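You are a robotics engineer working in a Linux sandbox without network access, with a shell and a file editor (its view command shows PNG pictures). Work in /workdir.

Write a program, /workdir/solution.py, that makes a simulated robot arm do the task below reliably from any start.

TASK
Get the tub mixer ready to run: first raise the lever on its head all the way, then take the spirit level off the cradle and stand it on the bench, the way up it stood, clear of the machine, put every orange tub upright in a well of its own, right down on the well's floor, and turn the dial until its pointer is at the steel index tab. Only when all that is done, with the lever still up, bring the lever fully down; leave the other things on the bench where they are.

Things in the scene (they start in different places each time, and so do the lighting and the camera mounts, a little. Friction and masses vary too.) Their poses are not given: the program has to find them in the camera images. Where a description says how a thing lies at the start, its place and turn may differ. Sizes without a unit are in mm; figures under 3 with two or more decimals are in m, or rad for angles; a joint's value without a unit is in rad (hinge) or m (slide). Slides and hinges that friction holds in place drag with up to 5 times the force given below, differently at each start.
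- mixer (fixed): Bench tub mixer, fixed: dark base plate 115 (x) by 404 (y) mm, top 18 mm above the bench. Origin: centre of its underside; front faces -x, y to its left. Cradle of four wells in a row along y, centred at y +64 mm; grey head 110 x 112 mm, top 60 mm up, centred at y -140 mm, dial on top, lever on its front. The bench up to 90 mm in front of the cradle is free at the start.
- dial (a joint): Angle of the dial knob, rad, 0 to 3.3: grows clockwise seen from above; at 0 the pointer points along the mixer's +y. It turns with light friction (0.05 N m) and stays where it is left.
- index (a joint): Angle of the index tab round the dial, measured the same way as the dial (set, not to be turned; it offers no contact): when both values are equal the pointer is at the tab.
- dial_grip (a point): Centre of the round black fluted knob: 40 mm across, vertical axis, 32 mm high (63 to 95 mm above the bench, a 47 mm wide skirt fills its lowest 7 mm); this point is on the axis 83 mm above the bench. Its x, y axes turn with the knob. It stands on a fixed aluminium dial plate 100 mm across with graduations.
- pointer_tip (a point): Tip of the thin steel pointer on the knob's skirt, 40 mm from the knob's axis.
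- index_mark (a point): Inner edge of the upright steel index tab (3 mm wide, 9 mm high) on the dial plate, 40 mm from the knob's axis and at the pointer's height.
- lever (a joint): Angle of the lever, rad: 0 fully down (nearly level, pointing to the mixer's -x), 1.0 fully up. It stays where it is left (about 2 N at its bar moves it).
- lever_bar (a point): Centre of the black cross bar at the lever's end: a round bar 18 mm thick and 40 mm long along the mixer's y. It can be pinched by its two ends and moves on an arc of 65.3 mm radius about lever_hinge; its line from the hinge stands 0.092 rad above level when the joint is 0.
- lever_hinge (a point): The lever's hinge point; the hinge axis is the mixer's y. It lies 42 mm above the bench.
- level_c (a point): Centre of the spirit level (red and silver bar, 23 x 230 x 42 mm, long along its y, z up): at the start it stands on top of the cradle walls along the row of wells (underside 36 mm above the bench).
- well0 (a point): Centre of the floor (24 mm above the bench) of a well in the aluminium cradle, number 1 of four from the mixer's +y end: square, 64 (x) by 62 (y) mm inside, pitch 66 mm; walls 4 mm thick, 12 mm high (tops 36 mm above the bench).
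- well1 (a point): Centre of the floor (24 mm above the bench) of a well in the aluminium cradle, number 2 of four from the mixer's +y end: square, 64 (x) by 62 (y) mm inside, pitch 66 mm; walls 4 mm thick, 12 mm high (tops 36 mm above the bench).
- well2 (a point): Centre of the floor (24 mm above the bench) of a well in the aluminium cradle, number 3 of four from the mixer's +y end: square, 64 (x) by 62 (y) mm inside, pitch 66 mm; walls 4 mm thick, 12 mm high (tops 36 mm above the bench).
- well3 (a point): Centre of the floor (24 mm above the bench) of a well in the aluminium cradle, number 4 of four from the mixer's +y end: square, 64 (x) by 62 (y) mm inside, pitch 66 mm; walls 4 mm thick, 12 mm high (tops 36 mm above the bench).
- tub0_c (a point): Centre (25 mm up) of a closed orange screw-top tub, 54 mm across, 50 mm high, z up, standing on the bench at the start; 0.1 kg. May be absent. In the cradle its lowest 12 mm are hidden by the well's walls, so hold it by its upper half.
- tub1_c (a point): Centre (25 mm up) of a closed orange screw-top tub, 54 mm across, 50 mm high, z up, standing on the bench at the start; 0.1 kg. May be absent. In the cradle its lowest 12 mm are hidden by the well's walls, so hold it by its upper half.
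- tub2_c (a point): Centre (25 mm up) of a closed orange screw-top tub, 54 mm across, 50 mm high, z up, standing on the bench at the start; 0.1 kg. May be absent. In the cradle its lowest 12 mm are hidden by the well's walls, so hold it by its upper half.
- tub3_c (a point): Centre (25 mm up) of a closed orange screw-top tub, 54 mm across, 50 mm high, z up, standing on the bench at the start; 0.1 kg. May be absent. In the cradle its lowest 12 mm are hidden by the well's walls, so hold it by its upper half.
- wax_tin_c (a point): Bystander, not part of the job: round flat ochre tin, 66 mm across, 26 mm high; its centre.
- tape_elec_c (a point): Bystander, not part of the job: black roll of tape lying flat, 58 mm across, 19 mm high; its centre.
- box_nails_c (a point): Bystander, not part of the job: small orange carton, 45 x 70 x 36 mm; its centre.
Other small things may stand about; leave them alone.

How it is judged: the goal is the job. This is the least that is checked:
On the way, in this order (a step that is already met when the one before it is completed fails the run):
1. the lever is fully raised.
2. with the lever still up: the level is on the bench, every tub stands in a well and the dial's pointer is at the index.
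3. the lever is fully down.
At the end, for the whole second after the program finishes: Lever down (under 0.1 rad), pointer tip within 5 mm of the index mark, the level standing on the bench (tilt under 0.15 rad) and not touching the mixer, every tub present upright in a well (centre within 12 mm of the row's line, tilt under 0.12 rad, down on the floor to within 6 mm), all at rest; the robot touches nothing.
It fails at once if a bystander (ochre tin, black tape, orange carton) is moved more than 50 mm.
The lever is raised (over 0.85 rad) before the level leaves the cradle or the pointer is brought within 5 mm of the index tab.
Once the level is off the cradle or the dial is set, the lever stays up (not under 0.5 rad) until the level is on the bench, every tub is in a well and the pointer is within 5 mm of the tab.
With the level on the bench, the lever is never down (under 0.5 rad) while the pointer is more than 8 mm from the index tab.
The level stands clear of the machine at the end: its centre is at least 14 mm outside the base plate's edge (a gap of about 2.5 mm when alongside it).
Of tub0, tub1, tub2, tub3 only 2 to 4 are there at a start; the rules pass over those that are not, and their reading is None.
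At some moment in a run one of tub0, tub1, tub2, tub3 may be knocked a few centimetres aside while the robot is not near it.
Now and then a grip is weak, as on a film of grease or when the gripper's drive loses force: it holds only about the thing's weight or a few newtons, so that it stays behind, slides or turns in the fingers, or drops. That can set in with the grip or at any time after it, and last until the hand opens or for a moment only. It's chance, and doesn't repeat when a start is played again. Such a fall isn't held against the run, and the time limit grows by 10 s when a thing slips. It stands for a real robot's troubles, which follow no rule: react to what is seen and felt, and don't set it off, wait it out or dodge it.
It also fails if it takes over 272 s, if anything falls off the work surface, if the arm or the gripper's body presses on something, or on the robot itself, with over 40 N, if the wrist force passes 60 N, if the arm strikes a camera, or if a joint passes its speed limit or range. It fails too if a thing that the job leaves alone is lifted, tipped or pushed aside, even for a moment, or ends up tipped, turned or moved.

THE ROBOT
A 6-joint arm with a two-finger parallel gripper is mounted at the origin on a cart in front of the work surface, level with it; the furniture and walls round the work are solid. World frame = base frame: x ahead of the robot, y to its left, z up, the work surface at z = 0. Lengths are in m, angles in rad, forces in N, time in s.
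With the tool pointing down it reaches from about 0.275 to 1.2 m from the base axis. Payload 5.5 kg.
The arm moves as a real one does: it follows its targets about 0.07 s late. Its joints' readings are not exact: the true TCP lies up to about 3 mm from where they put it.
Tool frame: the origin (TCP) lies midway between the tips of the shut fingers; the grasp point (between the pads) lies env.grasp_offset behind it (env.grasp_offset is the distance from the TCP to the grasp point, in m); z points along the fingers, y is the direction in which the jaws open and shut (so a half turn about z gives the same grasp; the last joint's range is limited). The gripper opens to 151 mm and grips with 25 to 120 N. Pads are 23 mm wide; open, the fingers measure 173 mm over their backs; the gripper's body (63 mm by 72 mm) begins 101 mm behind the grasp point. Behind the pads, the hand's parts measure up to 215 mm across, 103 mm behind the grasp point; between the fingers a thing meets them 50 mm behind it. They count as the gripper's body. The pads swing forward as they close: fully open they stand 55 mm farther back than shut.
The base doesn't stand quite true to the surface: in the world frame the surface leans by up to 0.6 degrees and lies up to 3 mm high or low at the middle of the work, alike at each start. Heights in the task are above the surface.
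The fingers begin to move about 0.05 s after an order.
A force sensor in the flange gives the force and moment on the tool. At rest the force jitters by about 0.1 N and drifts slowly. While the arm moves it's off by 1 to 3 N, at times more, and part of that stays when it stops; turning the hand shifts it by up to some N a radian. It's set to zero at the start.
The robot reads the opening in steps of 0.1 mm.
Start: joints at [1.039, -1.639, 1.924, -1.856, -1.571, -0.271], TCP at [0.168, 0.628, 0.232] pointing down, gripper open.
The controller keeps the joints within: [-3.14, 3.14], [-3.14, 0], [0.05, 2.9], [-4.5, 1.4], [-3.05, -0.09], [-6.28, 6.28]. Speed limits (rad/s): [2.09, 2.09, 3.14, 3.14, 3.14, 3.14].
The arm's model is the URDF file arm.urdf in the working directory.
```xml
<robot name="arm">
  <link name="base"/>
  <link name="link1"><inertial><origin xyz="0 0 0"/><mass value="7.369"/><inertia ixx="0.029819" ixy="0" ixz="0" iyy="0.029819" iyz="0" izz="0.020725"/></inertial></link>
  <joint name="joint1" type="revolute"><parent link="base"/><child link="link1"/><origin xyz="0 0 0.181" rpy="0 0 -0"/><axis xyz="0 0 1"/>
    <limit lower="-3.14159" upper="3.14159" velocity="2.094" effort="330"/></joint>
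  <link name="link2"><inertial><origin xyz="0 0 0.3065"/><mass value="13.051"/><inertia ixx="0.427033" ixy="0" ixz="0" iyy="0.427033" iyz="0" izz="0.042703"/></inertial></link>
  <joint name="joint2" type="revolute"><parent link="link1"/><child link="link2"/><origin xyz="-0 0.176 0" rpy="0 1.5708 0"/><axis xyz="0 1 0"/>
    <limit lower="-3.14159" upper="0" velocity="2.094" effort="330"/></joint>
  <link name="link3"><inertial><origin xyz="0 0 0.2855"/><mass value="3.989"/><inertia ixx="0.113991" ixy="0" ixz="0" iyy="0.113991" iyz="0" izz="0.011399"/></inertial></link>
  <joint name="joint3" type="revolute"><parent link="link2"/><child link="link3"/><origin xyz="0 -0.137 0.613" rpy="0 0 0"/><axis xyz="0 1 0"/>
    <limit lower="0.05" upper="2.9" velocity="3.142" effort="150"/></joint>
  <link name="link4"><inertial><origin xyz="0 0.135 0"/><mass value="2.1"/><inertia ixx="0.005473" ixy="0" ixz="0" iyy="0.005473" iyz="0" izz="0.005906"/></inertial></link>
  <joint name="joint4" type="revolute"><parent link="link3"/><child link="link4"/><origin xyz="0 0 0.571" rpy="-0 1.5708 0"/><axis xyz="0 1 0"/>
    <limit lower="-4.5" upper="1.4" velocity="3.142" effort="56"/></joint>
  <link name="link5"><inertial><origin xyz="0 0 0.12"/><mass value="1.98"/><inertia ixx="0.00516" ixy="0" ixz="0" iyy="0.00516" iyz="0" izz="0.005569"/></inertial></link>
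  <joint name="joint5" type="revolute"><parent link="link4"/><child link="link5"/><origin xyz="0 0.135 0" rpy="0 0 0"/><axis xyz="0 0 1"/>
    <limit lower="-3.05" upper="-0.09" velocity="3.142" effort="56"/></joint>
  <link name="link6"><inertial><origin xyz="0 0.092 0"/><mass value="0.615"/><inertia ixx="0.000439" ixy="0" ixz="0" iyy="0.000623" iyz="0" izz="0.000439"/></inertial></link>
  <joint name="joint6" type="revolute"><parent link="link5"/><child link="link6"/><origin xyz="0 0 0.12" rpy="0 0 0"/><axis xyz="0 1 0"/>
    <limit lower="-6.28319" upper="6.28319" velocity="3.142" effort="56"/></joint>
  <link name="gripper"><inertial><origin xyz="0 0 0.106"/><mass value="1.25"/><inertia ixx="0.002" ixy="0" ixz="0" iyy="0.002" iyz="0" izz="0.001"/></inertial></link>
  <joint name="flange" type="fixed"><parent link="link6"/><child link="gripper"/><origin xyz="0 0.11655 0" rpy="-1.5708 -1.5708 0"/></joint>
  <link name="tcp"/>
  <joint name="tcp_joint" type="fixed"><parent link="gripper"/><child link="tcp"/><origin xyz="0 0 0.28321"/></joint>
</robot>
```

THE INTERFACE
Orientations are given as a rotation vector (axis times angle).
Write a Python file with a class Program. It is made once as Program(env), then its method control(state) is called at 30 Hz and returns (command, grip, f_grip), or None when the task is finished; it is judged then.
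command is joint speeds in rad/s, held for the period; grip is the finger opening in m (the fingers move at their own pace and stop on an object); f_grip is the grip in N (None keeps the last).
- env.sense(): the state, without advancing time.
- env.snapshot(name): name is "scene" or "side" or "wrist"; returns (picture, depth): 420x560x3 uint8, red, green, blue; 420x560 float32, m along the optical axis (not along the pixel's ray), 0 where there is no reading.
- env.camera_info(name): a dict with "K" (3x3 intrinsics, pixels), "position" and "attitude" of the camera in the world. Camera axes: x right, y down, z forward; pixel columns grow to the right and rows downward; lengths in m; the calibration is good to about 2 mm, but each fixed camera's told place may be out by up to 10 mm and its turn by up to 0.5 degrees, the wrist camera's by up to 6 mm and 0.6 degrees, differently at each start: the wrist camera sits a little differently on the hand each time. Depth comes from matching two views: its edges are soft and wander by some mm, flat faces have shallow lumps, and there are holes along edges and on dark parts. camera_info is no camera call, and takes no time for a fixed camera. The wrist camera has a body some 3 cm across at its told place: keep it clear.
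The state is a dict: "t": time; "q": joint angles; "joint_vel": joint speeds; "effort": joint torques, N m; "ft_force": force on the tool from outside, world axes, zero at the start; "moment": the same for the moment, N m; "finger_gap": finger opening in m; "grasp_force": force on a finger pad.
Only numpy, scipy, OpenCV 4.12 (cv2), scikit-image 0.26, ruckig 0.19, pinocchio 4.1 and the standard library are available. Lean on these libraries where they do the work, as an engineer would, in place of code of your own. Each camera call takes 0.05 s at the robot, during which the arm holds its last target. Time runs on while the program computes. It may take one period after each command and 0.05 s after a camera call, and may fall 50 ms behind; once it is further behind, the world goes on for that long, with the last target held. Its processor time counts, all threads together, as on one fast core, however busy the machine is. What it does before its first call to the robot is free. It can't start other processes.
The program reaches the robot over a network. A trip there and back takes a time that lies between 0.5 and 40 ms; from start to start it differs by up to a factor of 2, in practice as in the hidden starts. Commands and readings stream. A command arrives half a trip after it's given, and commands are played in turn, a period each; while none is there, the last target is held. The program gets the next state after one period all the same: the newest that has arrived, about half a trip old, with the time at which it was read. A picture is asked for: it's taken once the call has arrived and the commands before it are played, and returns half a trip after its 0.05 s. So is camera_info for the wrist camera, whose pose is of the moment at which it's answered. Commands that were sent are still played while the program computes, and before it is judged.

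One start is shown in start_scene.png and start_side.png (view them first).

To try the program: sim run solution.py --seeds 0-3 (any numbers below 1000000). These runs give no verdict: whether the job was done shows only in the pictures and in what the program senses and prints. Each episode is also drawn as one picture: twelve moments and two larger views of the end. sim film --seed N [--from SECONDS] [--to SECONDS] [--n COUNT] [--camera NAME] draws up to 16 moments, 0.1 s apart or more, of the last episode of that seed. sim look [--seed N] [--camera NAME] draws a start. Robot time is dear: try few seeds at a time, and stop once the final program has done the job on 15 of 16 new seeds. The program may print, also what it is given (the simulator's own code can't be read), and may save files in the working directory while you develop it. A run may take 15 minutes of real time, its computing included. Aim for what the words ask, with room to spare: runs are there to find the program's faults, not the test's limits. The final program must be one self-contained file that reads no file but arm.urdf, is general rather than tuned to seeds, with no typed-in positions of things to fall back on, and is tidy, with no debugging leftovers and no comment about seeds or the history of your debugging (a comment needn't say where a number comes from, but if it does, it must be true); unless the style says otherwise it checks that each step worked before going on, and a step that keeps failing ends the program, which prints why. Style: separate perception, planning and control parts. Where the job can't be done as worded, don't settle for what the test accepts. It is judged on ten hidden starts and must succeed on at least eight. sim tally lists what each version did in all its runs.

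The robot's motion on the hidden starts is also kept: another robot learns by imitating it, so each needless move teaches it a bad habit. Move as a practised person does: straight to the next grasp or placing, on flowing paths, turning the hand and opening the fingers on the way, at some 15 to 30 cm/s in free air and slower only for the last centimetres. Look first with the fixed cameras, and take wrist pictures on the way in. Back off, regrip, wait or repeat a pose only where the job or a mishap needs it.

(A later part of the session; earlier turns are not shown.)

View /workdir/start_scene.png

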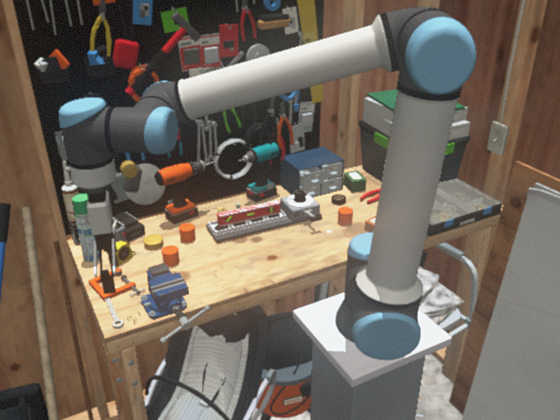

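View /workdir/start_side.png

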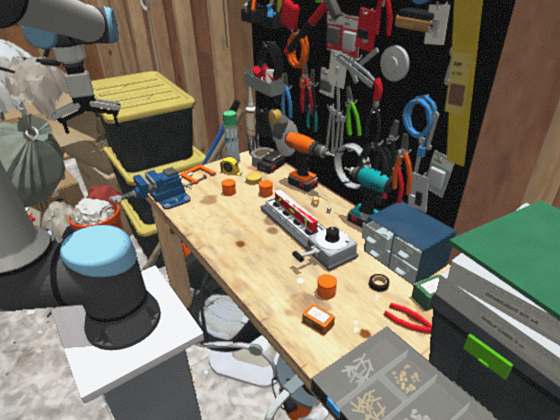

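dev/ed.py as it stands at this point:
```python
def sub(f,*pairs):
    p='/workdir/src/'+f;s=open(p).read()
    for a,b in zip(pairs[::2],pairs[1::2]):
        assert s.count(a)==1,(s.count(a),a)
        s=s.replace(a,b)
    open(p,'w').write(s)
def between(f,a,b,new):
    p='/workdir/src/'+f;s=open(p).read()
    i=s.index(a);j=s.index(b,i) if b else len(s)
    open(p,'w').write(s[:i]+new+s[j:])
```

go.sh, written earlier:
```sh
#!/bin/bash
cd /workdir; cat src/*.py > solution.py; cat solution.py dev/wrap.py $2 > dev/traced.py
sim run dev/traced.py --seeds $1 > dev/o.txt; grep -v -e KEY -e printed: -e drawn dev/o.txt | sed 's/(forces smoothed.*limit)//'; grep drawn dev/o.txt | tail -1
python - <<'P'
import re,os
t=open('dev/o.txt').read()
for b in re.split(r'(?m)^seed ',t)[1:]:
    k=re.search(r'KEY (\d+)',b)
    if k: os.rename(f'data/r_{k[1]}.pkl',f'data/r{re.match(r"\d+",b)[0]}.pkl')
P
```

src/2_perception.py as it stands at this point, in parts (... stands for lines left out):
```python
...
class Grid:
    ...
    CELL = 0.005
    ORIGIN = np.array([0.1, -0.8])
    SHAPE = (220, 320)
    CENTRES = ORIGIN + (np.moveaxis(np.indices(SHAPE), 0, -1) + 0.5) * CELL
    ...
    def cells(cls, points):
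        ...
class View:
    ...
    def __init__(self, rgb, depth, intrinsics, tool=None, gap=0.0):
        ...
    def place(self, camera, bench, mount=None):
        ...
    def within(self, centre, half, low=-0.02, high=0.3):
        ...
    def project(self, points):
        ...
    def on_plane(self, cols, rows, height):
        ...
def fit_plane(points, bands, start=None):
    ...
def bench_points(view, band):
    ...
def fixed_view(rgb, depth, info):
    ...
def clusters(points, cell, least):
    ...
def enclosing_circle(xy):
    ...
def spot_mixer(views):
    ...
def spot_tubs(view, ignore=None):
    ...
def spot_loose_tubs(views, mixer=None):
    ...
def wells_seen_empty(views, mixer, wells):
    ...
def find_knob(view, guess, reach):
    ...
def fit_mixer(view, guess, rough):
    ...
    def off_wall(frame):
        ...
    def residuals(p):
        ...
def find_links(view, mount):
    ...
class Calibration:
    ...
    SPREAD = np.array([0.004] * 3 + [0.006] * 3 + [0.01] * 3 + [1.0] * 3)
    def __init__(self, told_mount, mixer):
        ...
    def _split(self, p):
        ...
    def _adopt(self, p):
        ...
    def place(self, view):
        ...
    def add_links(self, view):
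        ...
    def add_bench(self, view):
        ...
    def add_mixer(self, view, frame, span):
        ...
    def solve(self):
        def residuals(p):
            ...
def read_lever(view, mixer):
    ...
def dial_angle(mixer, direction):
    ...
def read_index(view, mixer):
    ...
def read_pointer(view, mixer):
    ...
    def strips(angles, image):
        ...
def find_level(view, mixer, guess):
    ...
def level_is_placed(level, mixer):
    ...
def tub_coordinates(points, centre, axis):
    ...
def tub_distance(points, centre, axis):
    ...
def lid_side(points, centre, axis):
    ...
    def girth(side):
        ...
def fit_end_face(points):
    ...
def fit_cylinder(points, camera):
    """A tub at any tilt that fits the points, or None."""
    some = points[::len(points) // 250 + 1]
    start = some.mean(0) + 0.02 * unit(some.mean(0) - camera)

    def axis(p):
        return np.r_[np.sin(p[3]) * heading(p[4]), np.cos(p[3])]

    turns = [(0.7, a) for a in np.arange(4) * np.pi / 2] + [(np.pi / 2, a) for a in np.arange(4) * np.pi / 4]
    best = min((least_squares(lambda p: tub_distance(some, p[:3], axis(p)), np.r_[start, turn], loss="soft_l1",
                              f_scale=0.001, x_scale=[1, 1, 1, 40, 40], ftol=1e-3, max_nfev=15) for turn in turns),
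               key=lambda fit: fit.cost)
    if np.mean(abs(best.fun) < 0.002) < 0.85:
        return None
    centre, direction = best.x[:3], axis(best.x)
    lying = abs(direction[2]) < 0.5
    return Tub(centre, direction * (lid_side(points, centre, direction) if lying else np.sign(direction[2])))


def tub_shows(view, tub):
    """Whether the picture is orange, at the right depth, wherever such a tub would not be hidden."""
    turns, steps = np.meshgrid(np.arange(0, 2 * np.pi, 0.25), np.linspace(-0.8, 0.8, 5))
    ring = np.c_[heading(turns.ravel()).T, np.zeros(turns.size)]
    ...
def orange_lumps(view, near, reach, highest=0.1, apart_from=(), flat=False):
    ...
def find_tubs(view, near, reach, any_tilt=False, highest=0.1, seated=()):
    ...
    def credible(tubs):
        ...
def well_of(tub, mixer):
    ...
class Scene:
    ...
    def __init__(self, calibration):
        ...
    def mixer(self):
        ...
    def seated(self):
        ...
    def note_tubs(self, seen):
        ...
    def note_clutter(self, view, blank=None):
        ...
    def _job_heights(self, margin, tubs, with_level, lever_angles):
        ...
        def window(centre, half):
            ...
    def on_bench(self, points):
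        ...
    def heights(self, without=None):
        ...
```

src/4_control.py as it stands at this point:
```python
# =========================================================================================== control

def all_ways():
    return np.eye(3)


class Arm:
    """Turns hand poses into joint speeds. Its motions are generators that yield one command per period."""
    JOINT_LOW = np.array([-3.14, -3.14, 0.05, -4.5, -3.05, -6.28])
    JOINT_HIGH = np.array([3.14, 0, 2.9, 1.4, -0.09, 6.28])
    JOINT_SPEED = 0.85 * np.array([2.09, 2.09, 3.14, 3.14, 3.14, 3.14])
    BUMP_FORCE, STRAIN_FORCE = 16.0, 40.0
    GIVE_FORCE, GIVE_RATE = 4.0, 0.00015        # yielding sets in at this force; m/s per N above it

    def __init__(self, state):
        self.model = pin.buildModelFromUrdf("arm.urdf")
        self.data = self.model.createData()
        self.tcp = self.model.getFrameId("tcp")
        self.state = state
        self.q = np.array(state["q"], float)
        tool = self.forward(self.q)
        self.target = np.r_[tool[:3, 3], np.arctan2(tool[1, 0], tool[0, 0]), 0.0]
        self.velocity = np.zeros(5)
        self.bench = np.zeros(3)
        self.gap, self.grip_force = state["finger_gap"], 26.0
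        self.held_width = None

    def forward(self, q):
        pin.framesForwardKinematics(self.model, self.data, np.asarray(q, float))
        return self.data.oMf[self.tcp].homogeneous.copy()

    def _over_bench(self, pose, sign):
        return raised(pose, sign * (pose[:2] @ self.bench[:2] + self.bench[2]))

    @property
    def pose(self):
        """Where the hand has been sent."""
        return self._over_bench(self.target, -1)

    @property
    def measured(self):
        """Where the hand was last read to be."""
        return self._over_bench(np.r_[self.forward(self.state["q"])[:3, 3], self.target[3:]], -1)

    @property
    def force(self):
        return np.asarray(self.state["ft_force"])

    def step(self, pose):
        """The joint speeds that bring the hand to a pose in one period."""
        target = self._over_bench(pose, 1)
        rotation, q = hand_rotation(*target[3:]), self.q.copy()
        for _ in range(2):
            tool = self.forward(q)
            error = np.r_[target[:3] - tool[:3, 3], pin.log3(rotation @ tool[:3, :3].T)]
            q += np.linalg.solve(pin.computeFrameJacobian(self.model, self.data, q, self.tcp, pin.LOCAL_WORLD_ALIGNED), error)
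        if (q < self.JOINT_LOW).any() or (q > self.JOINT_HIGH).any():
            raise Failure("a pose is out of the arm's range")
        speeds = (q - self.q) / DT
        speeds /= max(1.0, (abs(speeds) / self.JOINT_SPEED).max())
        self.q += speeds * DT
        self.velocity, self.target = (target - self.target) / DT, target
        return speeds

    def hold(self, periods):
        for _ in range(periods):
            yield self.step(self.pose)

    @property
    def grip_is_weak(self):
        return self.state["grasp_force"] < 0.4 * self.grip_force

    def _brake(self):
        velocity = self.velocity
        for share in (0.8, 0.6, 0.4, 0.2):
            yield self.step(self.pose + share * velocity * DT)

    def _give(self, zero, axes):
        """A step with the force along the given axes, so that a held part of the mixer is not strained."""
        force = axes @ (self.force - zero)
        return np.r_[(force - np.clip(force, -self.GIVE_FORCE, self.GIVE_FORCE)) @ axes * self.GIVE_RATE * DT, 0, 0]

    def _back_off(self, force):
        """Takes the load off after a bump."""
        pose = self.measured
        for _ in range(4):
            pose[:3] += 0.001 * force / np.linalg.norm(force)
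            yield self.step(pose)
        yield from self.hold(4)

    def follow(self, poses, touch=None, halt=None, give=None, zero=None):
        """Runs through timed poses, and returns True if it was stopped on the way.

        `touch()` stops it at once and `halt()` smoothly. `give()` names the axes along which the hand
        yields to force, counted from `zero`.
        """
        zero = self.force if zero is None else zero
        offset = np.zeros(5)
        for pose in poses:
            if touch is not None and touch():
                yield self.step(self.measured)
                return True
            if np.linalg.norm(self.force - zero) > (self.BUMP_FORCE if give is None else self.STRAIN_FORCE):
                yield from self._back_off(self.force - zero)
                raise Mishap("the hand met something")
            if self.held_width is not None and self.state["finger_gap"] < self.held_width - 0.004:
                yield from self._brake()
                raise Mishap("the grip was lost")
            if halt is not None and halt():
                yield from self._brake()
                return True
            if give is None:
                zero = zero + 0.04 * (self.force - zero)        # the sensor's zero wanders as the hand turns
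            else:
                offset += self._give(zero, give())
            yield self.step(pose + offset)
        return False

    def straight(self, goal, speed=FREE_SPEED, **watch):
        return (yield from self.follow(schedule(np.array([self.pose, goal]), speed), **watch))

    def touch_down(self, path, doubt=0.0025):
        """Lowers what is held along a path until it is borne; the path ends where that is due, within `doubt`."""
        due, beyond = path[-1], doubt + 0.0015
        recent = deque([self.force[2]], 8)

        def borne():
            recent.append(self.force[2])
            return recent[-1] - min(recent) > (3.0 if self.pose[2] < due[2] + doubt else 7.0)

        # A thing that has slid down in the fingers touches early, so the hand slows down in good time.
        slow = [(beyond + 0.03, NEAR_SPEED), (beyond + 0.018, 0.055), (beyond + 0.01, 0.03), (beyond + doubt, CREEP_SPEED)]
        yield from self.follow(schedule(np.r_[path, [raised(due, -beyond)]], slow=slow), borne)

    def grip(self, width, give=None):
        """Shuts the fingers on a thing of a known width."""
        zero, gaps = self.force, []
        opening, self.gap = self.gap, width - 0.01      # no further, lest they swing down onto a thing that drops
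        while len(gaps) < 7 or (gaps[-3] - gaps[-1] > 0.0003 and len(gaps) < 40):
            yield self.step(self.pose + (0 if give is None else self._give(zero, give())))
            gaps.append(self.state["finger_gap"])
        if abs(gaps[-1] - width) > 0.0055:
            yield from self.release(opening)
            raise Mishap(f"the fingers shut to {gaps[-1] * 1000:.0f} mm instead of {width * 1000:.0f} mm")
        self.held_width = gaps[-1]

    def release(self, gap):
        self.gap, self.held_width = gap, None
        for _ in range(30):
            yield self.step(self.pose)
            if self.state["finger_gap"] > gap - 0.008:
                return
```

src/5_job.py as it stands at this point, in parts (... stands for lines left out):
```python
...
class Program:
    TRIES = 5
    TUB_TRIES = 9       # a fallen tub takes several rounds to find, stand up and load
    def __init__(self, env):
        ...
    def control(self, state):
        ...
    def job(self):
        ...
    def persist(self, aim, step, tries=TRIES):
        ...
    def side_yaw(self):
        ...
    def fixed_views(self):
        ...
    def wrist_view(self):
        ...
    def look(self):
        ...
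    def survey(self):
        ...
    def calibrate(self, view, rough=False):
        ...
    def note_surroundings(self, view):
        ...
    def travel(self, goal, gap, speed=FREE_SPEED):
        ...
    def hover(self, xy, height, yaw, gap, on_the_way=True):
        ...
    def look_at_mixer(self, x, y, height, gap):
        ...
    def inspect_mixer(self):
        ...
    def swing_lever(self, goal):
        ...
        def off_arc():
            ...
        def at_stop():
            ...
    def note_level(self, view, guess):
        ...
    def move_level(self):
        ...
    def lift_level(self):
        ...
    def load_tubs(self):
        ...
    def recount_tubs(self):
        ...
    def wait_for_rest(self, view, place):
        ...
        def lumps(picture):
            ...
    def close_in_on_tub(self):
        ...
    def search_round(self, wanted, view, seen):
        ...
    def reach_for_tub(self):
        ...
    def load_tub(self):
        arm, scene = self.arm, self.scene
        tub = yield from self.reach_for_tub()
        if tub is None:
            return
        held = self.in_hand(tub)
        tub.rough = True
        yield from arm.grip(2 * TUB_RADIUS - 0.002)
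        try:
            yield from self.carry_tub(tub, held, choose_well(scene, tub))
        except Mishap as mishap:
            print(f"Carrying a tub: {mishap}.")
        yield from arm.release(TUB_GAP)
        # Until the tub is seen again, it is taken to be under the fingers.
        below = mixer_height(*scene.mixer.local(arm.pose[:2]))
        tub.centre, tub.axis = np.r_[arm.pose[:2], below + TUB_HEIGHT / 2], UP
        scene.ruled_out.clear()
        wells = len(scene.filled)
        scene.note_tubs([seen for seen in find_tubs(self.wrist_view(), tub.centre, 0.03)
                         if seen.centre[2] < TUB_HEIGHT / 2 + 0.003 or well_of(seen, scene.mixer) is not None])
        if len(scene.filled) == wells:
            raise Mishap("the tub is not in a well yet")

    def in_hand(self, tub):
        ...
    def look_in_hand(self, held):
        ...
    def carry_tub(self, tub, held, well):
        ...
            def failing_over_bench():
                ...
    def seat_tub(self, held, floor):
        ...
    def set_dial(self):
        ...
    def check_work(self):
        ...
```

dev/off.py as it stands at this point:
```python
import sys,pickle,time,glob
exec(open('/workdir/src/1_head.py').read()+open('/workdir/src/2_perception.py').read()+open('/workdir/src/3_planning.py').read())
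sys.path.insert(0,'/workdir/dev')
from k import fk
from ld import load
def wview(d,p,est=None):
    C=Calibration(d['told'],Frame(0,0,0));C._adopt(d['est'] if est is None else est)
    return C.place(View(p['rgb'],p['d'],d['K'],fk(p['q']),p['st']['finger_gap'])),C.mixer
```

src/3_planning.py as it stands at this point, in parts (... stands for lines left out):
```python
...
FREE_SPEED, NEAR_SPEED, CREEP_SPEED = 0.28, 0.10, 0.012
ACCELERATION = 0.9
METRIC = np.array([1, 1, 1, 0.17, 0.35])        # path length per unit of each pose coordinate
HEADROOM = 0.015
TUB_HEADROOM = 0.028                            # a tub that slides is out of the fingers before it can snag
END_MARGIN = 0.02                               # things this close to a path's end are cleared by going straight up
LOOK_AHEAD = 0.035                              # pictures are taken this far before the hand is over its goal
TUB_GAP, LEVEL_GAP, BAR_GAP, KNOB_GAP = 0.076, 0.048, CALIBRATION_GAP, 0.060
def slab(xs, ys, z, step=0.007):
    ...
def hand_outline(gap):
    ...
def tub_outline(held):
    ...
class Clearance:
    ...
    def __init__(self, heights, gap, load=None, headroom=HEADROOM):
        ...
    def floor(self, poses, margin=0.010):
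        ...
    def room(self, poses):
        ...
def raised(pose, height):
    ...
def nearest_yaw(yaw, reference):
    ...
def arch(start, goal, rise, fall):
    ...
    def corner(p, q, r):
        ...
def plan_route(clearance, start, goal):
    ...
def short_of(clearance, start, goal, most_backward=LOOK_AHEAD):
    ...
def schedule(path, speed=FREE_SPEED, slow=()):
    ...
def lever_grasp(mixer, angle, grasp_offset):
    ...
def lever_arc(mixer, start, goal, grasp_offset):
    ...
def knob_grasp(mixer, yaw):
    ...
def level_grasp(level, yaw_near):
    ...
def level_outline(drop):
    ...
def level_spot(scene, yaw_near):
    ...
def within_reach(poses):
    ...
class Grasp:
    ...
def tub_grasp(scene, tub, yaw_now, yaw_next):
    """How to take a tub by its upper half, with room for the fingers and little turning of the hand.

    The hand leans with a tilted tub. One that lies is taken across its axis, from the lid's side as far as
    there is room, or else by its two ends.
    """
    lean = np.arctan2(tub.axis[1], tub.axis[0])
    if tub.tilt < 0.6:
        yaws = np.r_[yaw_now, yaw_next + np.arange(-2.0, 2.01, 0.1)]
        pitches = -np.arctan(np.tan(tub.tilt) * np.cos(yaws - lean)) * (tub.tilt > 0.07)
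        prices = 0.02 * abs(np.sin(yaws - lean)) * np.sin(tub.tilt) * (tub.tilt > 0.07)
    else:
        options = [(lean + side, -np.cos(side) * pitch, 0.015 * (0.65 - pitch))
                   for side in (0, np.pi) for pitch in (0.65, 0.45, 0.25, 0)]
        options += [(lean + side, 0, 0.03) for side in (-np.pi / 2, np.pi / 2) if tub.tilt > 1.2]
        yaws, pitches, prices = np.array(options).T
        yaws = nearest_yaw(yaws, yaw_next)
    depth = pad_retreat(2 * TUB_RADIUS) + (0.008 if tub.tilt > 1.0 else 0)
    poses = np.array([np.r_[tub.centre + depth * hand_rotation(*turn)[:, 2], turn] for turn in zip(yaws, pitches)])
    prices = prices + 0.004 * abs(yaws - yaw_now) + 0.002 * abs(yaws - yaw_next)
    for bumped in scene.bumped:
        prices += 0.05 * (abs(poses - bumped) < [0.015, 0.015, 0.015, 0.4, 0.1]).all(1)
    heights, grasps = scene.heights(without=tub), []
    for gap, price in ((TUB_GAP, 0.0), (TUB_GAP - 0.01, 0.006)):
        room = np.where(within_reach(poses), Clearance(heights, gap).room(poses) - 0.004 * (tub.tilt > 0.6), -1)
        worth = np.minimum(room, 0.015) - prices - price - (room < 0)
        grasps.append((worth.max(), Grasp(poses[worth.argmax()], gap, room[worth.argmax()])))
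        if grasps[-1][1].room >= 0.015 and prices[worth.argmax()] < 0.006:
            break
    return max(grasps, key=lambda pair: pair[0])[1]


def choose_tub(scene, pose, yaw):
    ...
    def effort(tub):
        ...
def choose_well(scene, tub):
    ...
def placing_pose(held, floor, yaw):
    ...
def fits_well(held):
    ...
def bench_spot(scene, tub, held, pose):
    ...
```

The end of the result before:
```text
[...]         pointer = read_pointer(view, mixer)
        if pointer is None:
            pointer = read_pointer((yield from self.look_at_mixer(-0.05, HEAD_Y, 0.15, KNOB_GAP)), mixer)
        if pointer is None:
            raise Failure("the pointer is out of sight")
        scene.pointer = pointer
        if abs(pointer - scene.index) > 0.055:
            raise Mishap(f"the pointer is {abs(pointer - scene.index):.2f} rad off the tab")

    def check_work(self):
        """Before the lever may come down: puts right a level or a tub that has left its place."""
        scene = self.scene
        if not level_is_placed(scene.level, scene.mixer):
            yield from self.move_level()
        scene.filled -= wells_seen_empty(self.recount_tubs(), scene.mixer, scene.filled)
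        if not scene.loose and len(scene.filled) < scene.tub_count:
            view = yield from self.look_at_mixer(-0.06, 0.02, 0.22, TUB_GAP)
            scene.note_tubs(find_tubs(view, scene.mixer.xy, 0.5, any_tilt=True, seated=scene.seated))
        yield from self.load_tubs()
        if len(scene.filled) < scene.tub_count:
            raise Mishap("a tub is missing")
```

```bash
cd /workdir; sed -n 200,360p src/2_perception.py; cat dev/go.sh dev/drop.py dev/traced.py | head -150 | cut -c1-200; ls dev
```

```text
    def off_wall(frame):
        x, y = frame.local(points).T
        along = y - CRADLE_Y
        side = abs(x) - (CRADLE_HALF[0] - 0.002)
        cross = along - np.clip(np.round(along / WELL_PITCH), -2, 2) * WELL_PITCH
        return np.where((abs(side) < abs(cross)) | (side > 0.003), side, cross)

    def residuals(p):
        frame = Frame(*p)
        if knob is None:
            return off_wall(frame)
        return np.r_[off_wall(frame), np.tile(frame.world([0, HEAD_Y]) - knob, 60)]

    if rough:
        turned = [Frame(*(knob - Frame(0, 0, yaw).world([0, HEAD_Y])), yaw)
                  for yaw in guess.yaw + np.arange(-0.2, 0.2, 0.008)]
        guess = min(turned, key=lambda frame: np.minimum(abs(off_wall(frame)), 0.004).sum())
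    frame = Frame(*least_squares(residuals, [guess.x, guess.y, guess.yaw], loss="cauchy", f_scale=0.002,
                                 x_scale=[1, 1, 8], ftol=1e-4, max_nfev=12).x)
    good = abs(off_wall(frame)) < 0.003
    if good.mean() < 0.6:
        return None
    span = np.percentile(frame.local(points[good])[:, 1], [10, 90])
    return frame, (span[0] if knob is None else HEAD_Y, span[1])


def find_links(view, mount):
    """Centres of the two outer finger links' faces, in the camera frame."""
    seen = view.raw[view.solid & (view.depth < 0.2)].astype(float)
    tool = transform(mount, seen)
    on_hand = (abs(tool[:, 0]) < 0.035) & (abs(tool[:, 1]) < 0.09)
    seen, tool = seen[on_hand], tool[on_hand]
    face = tool[:, 0] > np.percentile(tool[:, 0], 97) - 0.004
    plane, _ = fit_plane(tool[face][:, [1, 2, 0]], [0.002, 0.0015, 0.001])
    face = abs(tool[:, 0] - tool[:, 1:] @ plane[:2] - plane[2]) < 0.0015
    left = tool[:, 1] < tool[face, 1].mean()
    # A pixel covers an area of the face that grows with the cube of its depth.
    return np.array([np.average(seen[side], 0, seen[side, 2] ** 3) for side in (face & left, face & ~left)])


class Calibration:
    """Joint estimate of how the wrist camera sits, how the bench lies and where the mixer stands."""
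    SPREAD = np.array([0.004] * 3 + [0.006] * 3 + [0.01] * 3 + [1.0] * 3)

    def __init__(self, told_mount, mixer):
        self.told_mount = told_mount
        self.prior = np.r_[np.zeros(9), mixer.x, mixer.y, mixer.yaw]
        self.links = None
        self.bench_marks, self.mixer_marks = [], []
        self._adopt(self.prior)

    def _split(self, p):
        return self.told_mount @ rigid(p[:3], p[3:6]), p[6:9], Frame(*p[9:])

    def _adopt(self, p):
        self.estimate = p
        self.mount, self.bench, self.mixer = self._split(p)

    def place(self, view):
        return view.place(view.tool @ self.mount, self.bench, self.mount)

    def add_links(self, view):
        links = find_links(view, self.told_mount)
        if np.abs(transform(self.told_mount, links) - LINK_FACES).max() < 0.012:
            self.links = links

    def add_bench(self, view):
        points = bench_points(view, 0.014)
        if len(points) < 300:
            return
        plane, points = fit_plane(points, [0.006, 0.003, 0.002])
        spread, axes = np.linalg.eigh(np.cov(points[:, :2].T))
        steps = (axes * np.sqrt(2 * spread)).T
        xy = points[:, :2].mean(0) + np.r_[steps, -steps]
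        marks = np.c_[xy, xy @ plane[:2] + plane[2]]
        self.bench_marks.append((view.tool, transform(np.linalg.inv(view.pose), marks)))

    def add_mixer(self, view, frame, span):
        local = np.array([[0, y, WALL_TOP] for y in span])
        self.mixer_marks.append((view.tool, transform(np.linalg.inv(view.pose), frame.world(local)), local))

    def solve(self):
        def residuals(p):
            mount, bench, mixer = self._split(p)
            out = [(p - self.prior) / self.SPREAD]
            if self.links is not None:
                out.append((transform(mount, self.links) - LINK_FACES).ravel() / 0.0005)
            for tool, marks in self.bench_marks:
                world = transform(tool @ mount, marks)
                out.append((world[:, 2] - world[:, :2] @ bench[:2] - bench[2]) / 0.0007)
            for tool, marks, local in self.mixer_marks:
                out.append((transform(tool @ mount, marks) - mixer.world(local))[:, :2].ravel() / 0.0008)
            return np.concatenate(out)
        self._adopt(least_squares(residuals, self.estimate, method="lm", ftol=1e-3).x)


def read_lever(view, mixer):
    """The lever's angle, or None if its bar is out of sight."""
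    near = view.within(mixer.world(bar_centre(0.5)), 0.06, 0.03, 0.125) & view.solid
    local = mixer.local(view.points[near])
    aside = abs(local[:, 1] - HEAD_Y)
    radius = np.hypot(local[:, 0] - HINGE_X, local[:, 2] - HINGE_Z)
    on_bar = (aside > 0.007) & (aside < 0.016) & (abs(radius - LEVER_RADIUS) < 0.012) & (local[:, 0] < -0.07)
    local = local[on_bar]
    if len(local) < 30:
        return None
    angles = np.arange(-0.1, LEVER_TRAVEL + 0.1, 0.005)
    centres = bar_centre(angles)
    miss = abs(np.hypot(local[:, 0] - centres[:, :1], local[:, 2] - centres[:, 2:]) - BAR_RADIUS)
    return angles[np.minimum(miss, 0.003).sum(1).argmin()]


def dial_angle(mixer, direction):
    """A direction on the bench as a dial reading: clockwise from the mixer's +y."""
    return (mixer.yaw + np.pi / 2 - np.arctan2(direction[1], direction[0]) + 1.5) % (2 * np.pi) - 1.5


def read_index(view, mixer):
    """Dial reading of the index tab, the only thing that stands up from the rim of the plate."""
    knob = find_knob(view, mixer.world([0, HEAD_Y]), 0.01)
    if knob is None:
        return None
    points = view.points[view.within(knob, 0.055, PLATE_TOP - 0.005, PLATE_TOP + 0.015) & (view.depth > 0)].astype(float)
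    points[:, :2] -= knob
    radius = np.hypot(points[:, 0], points[:, 1])
    plate, _ = fit_plane(points[(radius > 0.028) & (radius < 0.047)], [0.002, 0.0015])
    rise = points[:, 2] - points[:, :2] @ plate[:2] - plate[2]
    tab = (radius > 0.041) & (radius < 0.053) & (rise > 0.0025)
    if tab.sum() < 8:
        return None
    angles, weights = dial_angle(mixer, points[tab].T), rise[tab] ** 2
    close = abs(angles[:, None] - angles) < 0.1
    peak = close[(close @ weights).argmax()]
    return np.average(angles[peak], weights=weights[peak])


def read_pointer(view, mixer):
    """Dial reading of the pointer, from the white line that runs toward it on top of the knob."""
    knob = mixer.world([0, HEAD_Y, KNOB_TOP])
    along, aside = np.arange(0.002, 0.0151, 0.001), np.arange(-16, 17) * 0.00025
    grey = np.log(cv2.cvtColor(view.rgb, cv2.COLOR_RGB2GRAY).astype(np.float32) + 10)

    def strips(angles, image):
        """Samples of an image on strips that run out from the knob's axis: (angle, along, aside)."""
        out, side = heading(angles).T[:, None, None], heading(angles + np.pi / 2).T[:, None, None]
        xy = knob[:2] + out * along[:, None, None] + side * aside[:, None]
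        pixels = view.project(np.c_[xy.reshape(-1, 2), np.full(xy.size // 2, KNOB_TOP)])[0].astype(np.float32)
        return cv2.remap(image, pixels.reshape(-1, len(aside), 2), None, cv2.INTER_LINEAR).reshape(xy.shape[:3])

    angles = np.arange(0, 2 * np.pi, 0.1)
    samples = strips(angles, grey)
    ridge = samples[..., 10:-10] - np.maximum(samples[..., :-20], samples[..., 20:])
    contrast = np.percentile(ridge, 25, axis=1).max(1)
    angle = angles[[contrast.argmax()]]
    heights = strips(angle, np.ascontiguousarray(view.points[..., 2]))
    if contrast.max() < 0.2 or abs(np.median(heights) - KNOB_TOP) > 0.005:
        return None
    # Each cross-section is judged by itself, as patches of light and shadow fall across the line.
    strip = strips(angle, grey)[0]
    weights = np.maximum(strip - (0.6 * strip.max(1) + 0.4 * np.percentile(strip, 30, axis=1))[:, None], 0) + 1e-9
    middles = weights @ aside / weights.sum(1)
#!/bin/bash
cd /workdir; cat src/*.py > solution.py; cat solution.py dev/wrap.py $2 > dev/traced.py
sim run dev/traced.py --seeds $1 > dev/o.txt; grep -v -e KEY -e printed: -e drawn dev/o.txt | sed 's/(forces smoothed.*limit)//'; grep drawn dev/o.txt | tail -1
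python - <<'P'
import re,os
t=open('dev/o.txt').read()
for b in re.split(r'(?m)^seed ',t)[1:]:
    k=re.search(r'KEY (\d+)',b)
    if k: os.rename(f'data/r_{k[1]}.pkl',f'data/r{re.match(r"\d+",b)[0]}.pkl')
P

_P2=Program
class Program(_P2):
    """Forces one tub drop per run, somewhere over or near the mixer."""
    n=0;left=0;trig=None;prev=False
    def control(s,st):
        r=super().control(st)
        if r is None: return r
        if s.trig is None:
            s.rng=np.random.default_rng(int(s.key)+7);s.trig=s.rng.integers(0,3);s.dist=s.rng.uniform(0.03,0.075);s.far=s.rng.uniform(.02,.2)
        car='carry_tub' in s.log[-1][4]
        if s.prev and not car: s.n+=1
        s.prev=car
        if car and s.n>=s.trig and s.left==0 and 'touch' not in s.log[-1][4]:
            x,y,z=s.scene.mixer.local(s.arm.measured[:3])
            if abs(x)<s.dist and abs(y)<0.2+(s.far-.12)*.3 :
                s.left=4;print('DROP at',round(st['t'],1),np.round([x,y,z],3))
        if s.left>1:
            s.left-=1;return r[0],0.062,r[2]
        return r
    def in_hand(s,tub):
        if tub.tilt>0.1: print('   tilted',np.round(s.scene.mixer.local(tub.centre),3),tub.axis.round(2),s.arm.pose[3:].round(2))
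        return super().in_hand(tub)
"""Gets the tub mixer ready to run.

The lever is raised, the spirit level is stood on the bench, the tubs go into the wells, the dial is
turned to its tab and the lever is brought down.

Parts: perception (pictures -> poses), planning (poses -> paths), control (paths -> joint speeds), and
the job that strings them together. Positions are world x, y and the height above the bench. A hand
pose is [x, y, height, yaw, pitch]: yaw is the heading of the tool's x axis (the camera's side), and
pitch turns the hand about its jaw axis, away from pointing straight down.
"""
from collections import deque
from dataclasses import dataclass, field

import cv2
import numpy as np
import pinocchio as pin
from scipy.ndimage import uniform_filter1d
from scipy.optimize import least_squares
from scipy.spatial.transform import Rotation

cv2.setNumThreads(1)

DT = 1 / 30
NEAR_LIMIT = 0.25                   # the arm works at larger x than this
UP = np.array([0.0, 0.0, 1.0])

# The mixer, in its own frame.
BASE_HALF, BASE_TOP = (0.0575, 0.202), 0.018
CRADLE_Y, CRADLE_HALF, WALL_TOP = 0.064, (0.036, 0.134), 0.036
WELL_PITCH, WELL_FLOOR = 0.066, 0.024
WELL_Y = CRADLE_Y + WELL_PITCH * np.array([1.5, 0.5, -0.5, -1.5])
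HEAD_Y, HEAD_HALF, PLATE_TOP = -0.140, (0.055, 0.056), 0.063
KNOB_RADIUS, KNOB_TOP = 0.020, 0.095
HINGE_X, HINGE_Z = -0.0605, 0.042
LEVER_RADIUS, LEVER_RISE, LEVER_TRAVEL = 0.0653, 0.092, 1.0
BAR_RADIUS, BAR_LENGTH = 0.009, 0.040

# The loose things.
LEVEL_WIDTH, LEVEL_LENGTH, LEVEL_HEIGHT = 0.023, 0.230, 0.042
TUB_RADIUS, TUB_HEIGHT = 0.027, 0.050

# The hand.
FINGER_LINK = 0.080                 # radius on which the pads swing
CALIBRATION_GAP = 0.070
LINK_FACES = np.array([[0.0202, -0.0409, -0.1120],      # centres of the outer links' faces at that
                       [0.0202, 0.0409, -0.1120]])      # opening, in the tool frame


class Mishap(Exception):
    """A step went wrong in a way that a fresh look and another try may put right."""


class Failure(Exception):
    """The job cannot go on."""


def wrap(angle):
    return (angle + np.pi) % (2 * np.pi) - np.pi


def heading(angle):
    return np.array([np.cos(angle), np.sin(angle)])


def unit(vector):
    return vector / np.linalg.norm(vector)


def transform(matrix, points):
    return points @ matrix[:3, :3].T + matrix[:3, 3]


def rigid(position, rotvec):
    matrix = np.eye(4)
    matrix[:3, :3], matrix[:3, 3] = pin.exp3(np.asarray(rotvec, float)), position
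    return matrix


def hand_rotation(yaw, pitch=0.0):
    c, s, cp, sp = np.cos(yaw), np.sin(yaw), np.cos(pitch), np.sin(pitch)
    return np.array([[c * cp, s, c * sp], [s * cp, -c, s * sp], [sp, 0.0, -cp]])


def pad_retreat(gap):
    """How far the finger tips stand behind the TCP at an opening."""
    return FINGER_LINK - np.sqrt(FINGER_LINK ** 2 - (gap / 2) ** 2)


def bar_centre(angle):
    """The lever's bar in the mixer's frame."""
    angle = np.asarray(angle) + LEVER_RISE
    return np.stack([HINGE_X - LEVER_RADIUS * np.cos(angle), np.full(angle.shape, HEAD_Y),
                     HINGE_Z + LEVER_RADIUS * np.sin(angle)], -1)


@dataclass
class Frame:
    """A place and a turn on the bench."""
    x: float
    y: float
    yaw: float

    @property
    def xy(self):
        return np.array([self.x, self.y])

    def _axes(self):
        c, s = np.cos(self.yaw), np.sin(self.yaw)
        return np.array([[c, s], [-s, c]])

    def local(self, points):
        out = np.array(points, float)
        out[..., :2] = (out[..., :2] - self.xy) @ self._axes().T
        return out

    def world(self, points):
        out = np.array(points, float)
cl.py
drop.py
ed.py
explore.py
go.sh
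k.py
ld.py
lg.py
o.txt
off.py
ortho.py
probe0.py
sm.py
t1.py
t10.py
t11.py
t12.py
t2.py
t3.py
t4.py
t5.py
t6.py
t7.py
t8.py
t9.py
tip.py
traced.py
wrap.py
```

```bash
cd /workdir/dev; python - <<'E'
from ed import *
sub('2_perception.py','''    centre, direction = best.x[:3], axis(best.x)
    lying = abs(direction[2]) < 0.5
    return Tub(centre, direction * (lid_side(points, centre, direction) if lying else np.sign(direction[2])))
''','''    centre, direction = best.x[:3], axis(best.x)
    if abs(direction[2]) > 0.5:
        return Tub(centre, direction * np.sign(direction[2]))
    # The ends of a lying tub hardly show from above, so the length of its side places it along its axis.
    first, last = np.percentile(tub_coordinates(points, centre, direction)[1], [0.5, 99.5])
    if last - first > 0.04:
        centre = centre + direction * (first + last) / 2
    return Tub(centre, direction * lid_side(points, centre, direction))
''')
sub('4_control.py','''    def grip(self, width, give=None):
        """Shuts the fingers on a thing of a known width."""''','''    def grip(self, width, give=None, skew=0.0):
        """Shuts the fingers on a thing of a known width; one that lies askew may hold them `skew` wider."""''')
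sub('4_control.py','''        if abs(gaps[-1] - width) > 0.0055:''','''        if not -0.0055 < gaps[-1] - width < 0.0055 + skew:''')
sub('4_control.py','''        self.held_width = gaps[-1]
''','''        self.held_width = min(gaps[-1], width + 0.002)
''')
sub('5_job.py','''        tub.rough = True
        yield from arm.grip(2 * TUB_RADIUS - 0.002)
''','''        tub.rough = True
        yield from arm.grip(2 * TUB_RADIUS - 0.002, skew=0.0 if tub.tilt < 0.07 else 0.012)
''')
sub('3_planning.py','''    depth = pad_retreat(2 * TUB_RADIUS) + (0.008 if tub.tilt > 1.0 else 0)
    poses = np.array([np.r_[tub.centre + depth * hand_rotation(*turn)[:, 2], turn] for turn in zip(yaws, pitches)])
    prices = prices + 0.004 * abs(yaws - yaw_now) + 0.002 * abs(yaws - yaw_next)
''','''    depths = np.array([0.008, 0.0] if tub.tilt > 1.0 else [0.0])      # of the finger tips past the tub's centre
    poses = np.array([np.r_[tub.centre + (pad_retreat(2 * TUB_RADIUS) + depth) * hand_rotation(*turn)[:, 2], turn]
                      for depth in depths for turn in zip(yaws, pitches)])
    prices = (prices + 0.004 * abs(yaws - yaw_now) + 0.002 * abs(yaws - yaw_next) + (depths[0] - depths)[:, None]).ravel()
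''')
sub('3_planning.py','''        room = np.where(within_reach(poses), Clearance(heights, gap).room(poses) - 0.004 * (tub.tilt > 0.6), -1)
        worth = np.minimum(room, 0.015) - prices - price - (room < 0)
''','''        room = np.where(within_reach(poses), Clearance(heights, gap).room(poses), -1)
        worth = np.minimum(room, 0.015) - prices - price - (room < 0) - 0.05 * (room == 0) * (tub.tilt > 0.6)
''')
E
cd ..; dev/go.sh 20,21,28,31 dev/drop.py
```

```text
seed 20: ran (62.47 s, 0.27 s of it while the program computed)
  peaks : {'wrist_N': 28.09, 'joint_speed': 0.52}
    DROP at 28.7 [-0.067 -0.212  0.156]
    Carrying a tub: the grip was lost.
    Trying to put a tub in a well: the tub is not in a well yet.
       tilted [-0.048 -0.133  0.089] [0.2  0.98 0.  ] [2.94 0.  ]
       tilted [-0.14  -0.252  0.051] [0.19 0.98 0.01] [2.94 0.  ]
    Trying to put a tub in a well: the tub is not in a well yet.
       tilted [-0.141 -0.253  0.025] [0.21 0.98 0.  ] [ 1.36 -0.45]
       tilted [-0.142 -0.259  0.053] [0.01 0.17 0.99] [1.36 0.95]
    Trying to put a tub in a well: the tub is not in a well yet.
    Carrying a tub: the grip weakened.
    Trying to put a tub in a well: the tub is not in a well yet.
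    The mixer is ready.
    est [-0.0008, 0.0004, 0.0034, 0.006, 0.0012, 0.001, -0.0088, -0.0025, 0.0069, 0.6242, 0.1052, 0.0136] links True filled {0, 1, 3} index 2.071021986509581 2.0746915811521287 lever -0.019999999999999934
seed 21: ran (54.13 s, 0.31 s of it while the program computed)
  peaks : {'wrist_N': 28.11, 'joint_speed': 0.54}
    DROP at 27.6 [-0.05  -0.205  0.153]
    Carrying a tub: the grip was lost.
    Trying to put a tub in a well: the tub is not in a well yet.
    Trying to put a tub in a well: the tub is not where it was.
       tilted [-0.177 -0.27   0.025] [-0.9   0.43  0.01] [ 2.7  -0.25]
       tilted [-0.173 -0.272  0.056] [-0.32  0.14  0.94] [2.7  0.95]
    Trying to put a tub in a well: the tub is not in a well yet.
    The mixer is ready.
    est [0.0002, 0.0017, 0.0016, -0.0005, -0.0069, -0.0022, -0.0074, -0.0023, 0.0065, 0.6197, 0.0633, -0.1997] links True filled {0, 1, 3} index 2.8596726815369675 2.8633175827997555 lever -0.01499999999999993
seed 28: ran (54.34 s, 0.21 s of it while the program computed)
  peaks : {'wrist_N': 31.43, 'joint_speed': 0.54}
    DROP at 21.0 [-0.035  0.185  0.082]
    Carrying a tub: the grip was lost.
    Trying to put a tub in a well: the tub is not in a well yet.
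       tilted [-0.004  0.165  0.055] [ 0.23 -0.05  0.97] [ 1.34 -0.  ]
       tilted [-0.034  0.282  0.056] [ 0.26 -0.06  0.96] [1.34 0.  ]
    Trying to put a tub in a well: the tub is not in a well yet.
    The mixer is ready.
    est [0.0026, 0.0017, 0.0006, -0.0078, -0.004, -0.0031, -0.008, -0.0025, 0.0049, 0.6171, 0.0304, -0.2311] links True filled {0, 1, 2, 3} index 2.8778236856011636 2.8838369613328068 lever -0.019999999999999934
seed 31: ran (44.83 s, 0.24 s of it while the program computed)
  peaks : {'wrist_N': 21.96, 'joint_speed': 0.51}
    DROP at 21.9 [-0.028 -0.169  0.154]
    Carrying a tub: the grip was lost.
    Trying to put a tub in a well: the tub is not in a well yet.
    Trying to put a tub in a well: the tub is not where it was.
    The mixer is ready.
    est [-0.0039, 0.0033, 0.0014, 0.0025, -0.0071, -0.0102, -0.008, -0.0022, 0.0059, 0.5826, -0.0036, -0.015] links True filled {0, 3} index 2.248992801245422 2.2564431156266154 lever 8.326672684688674e-17
4 run
seed 31 drawn, picture: /workdir/pics/film_63_31.png
```

View /workdir/pics/film_63_31.png

```bash
cd /workdir; sim tally | tail -30; cat dev/wrap.py
```

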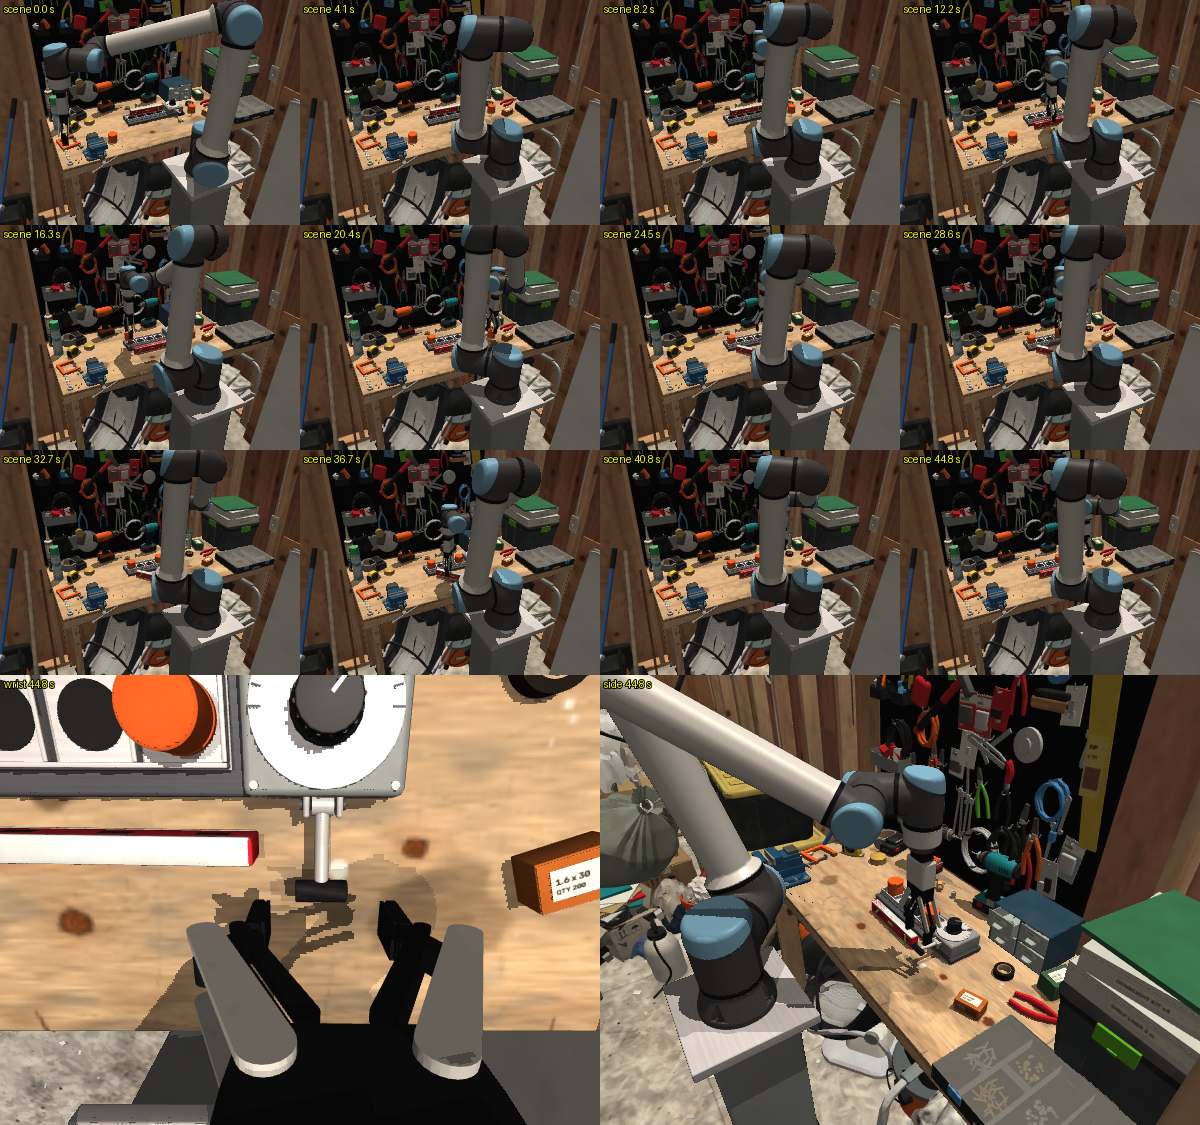

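```text
version 1, dev/probe0.py: 2 runs, on seeds 0-1; peak wrist force 0 N, highest fall 0 mm, largest shift of a thing to be left alone 0 mm
version 2, dev/probe0.py: 12 runs, on seeds 0-11; peak wrist force 0 N, highest fall 0 mm, largest shift of a thing to be left alone 0 mm
version 3, dev/explore.py: 4 runs, on seeds 0-3; peak wrist force 3 N, highest fall 0 mm, largest shift of a thing to be left alone 0 mm
version 4, dev/traced.py: 1 runs, on seeds 0; peak wrist force 32 N, highest fall 0 mm, largest shift of a thing to be left alone 0 mm
version 5, dev/traced.py: 8 runs, on seeds 1-8; peak wrist force 46 N, highest fall 0 mm, largest shift of a thing to be left alone 0 mm
version 6, dev/traced.py: 2 runs, on seeds 1,3; peak wrist force 32 N, highest fall 2 mm, largest shift of a thing to be left alone 0 mm
version 7, dev/traced.py: 9 runs, on seeds 7,9-16; peak wrist force 41 N, highest fall 0 mm, largest shift of a thing to be left alone 0 mm
version 8, dev/traced.py: 8 runs, on seeds 20-27; peak wrist force 61 N, highest fall 34 mm, largest shift of a thing to be left alone 0 mm
version 9, dev/traced.py: 5 runs, on seeds 20-24; peak wrist force 33 N, highest fall 46 mm, largest shift of a thing to be left alone 0 mm
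version 10, dev/traced.py: 8 runs, on seeds 20-21,24,28-32; peak wrist force 33 N, highest fall 43 mm, largest shift of a thing to be left alone 0 mm
version 11, dev/traced.py: 4 runs, on seeds 20-21,28,31; peak wrist force 31 N, highest fall 46 mm, largest shift of a thing to be left alone 0 mm
The program as it stands hasn't run.

import pickle as _pk, time as _tm
_Base=Program
class _Env:
    def __init__(s,env,o): s.e=env;s.o=o;s.grasp_offset=env.grasp_offset
    def sense(s): return s.e.sense()
    def camera_info(s,n): return s.e.camera_info(n)
    def snapshot(s,n):
        r=s.e.snapshot(n);st=s.e.sense()
        s.o.pics.append(dict(n=n,rgb=r[0],d=r[1],st=st,q=s.o.arm.q.copy(),ci=None if n=='wrist' else s.e.camera_info(n),est=None if s.o.calibration is None else s.o.calibration.estimate.copy(),ph=s.o.phase()))
        s.o.put('pics',s.o.pics.pop())
        return r
class Program(_Base):
    def __init__(s,env):
        s.pics=[];s.log=[];s.ev=[];s.key="%d"%abs(env.camera_info('scene')['position'][0]*1e7)
        s.f=open(f'/workdir/data/r_{s.key}.pkl','wb');print('KEY',s.key)
        super().__init__(_Env(env,s))
    def put(s,k,v): 
        if k=='pics':
            s.np=getattr(s,'np',0)+1;f=f'/workdir/data/p/{s.key}_{s.np}.pkl';_pk.dump(v,open(f,'wb'));v=f
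        _pk.dump((k,v),s.f);s.f.flush()
    def phase(s):
        import sys
        f=sys._getframe();o=[]
        while f: o.append(f.f_code.co_name);f=f.f_back
        return '/'.join(n for n in o[::-1] if n in dir(_Base) and n not in('control','job','persist'))
    def control(s,st):
        try: r=super().control(st)
        except Exception:
            import traceback;traceback.print_exc(file=__import__('sys').stdout);r=None
        g=s.steps;o=[]
        while g is not None and hasattr(g,'gi_code'): o.append(g.gi_code.co_name);g=g.gi_yieldfrom
        s.log.append((st,s.arm.pose,s.arm.measured,s.arm.gap,'/'.join(n for n in o if n not in('job','persist','load_tubs'))))
        s.put('log',s.log[-1])
        if len(s.log)%60==1 or r is None: s.put('meta',dict(K=s.wrist_K,told=s.calibration.told_mount,est=s.calibration.estimate,clutter=s.scene.clutter))
        if r is None:
            print('est',s.calibration.estimate.round(4).tolist(),'links',s.calibration.links is not None,'filled',s.scene.filled,'index',s.scene.index,s.scene.pointer,'lever',s.scene.lever)
        return r
```

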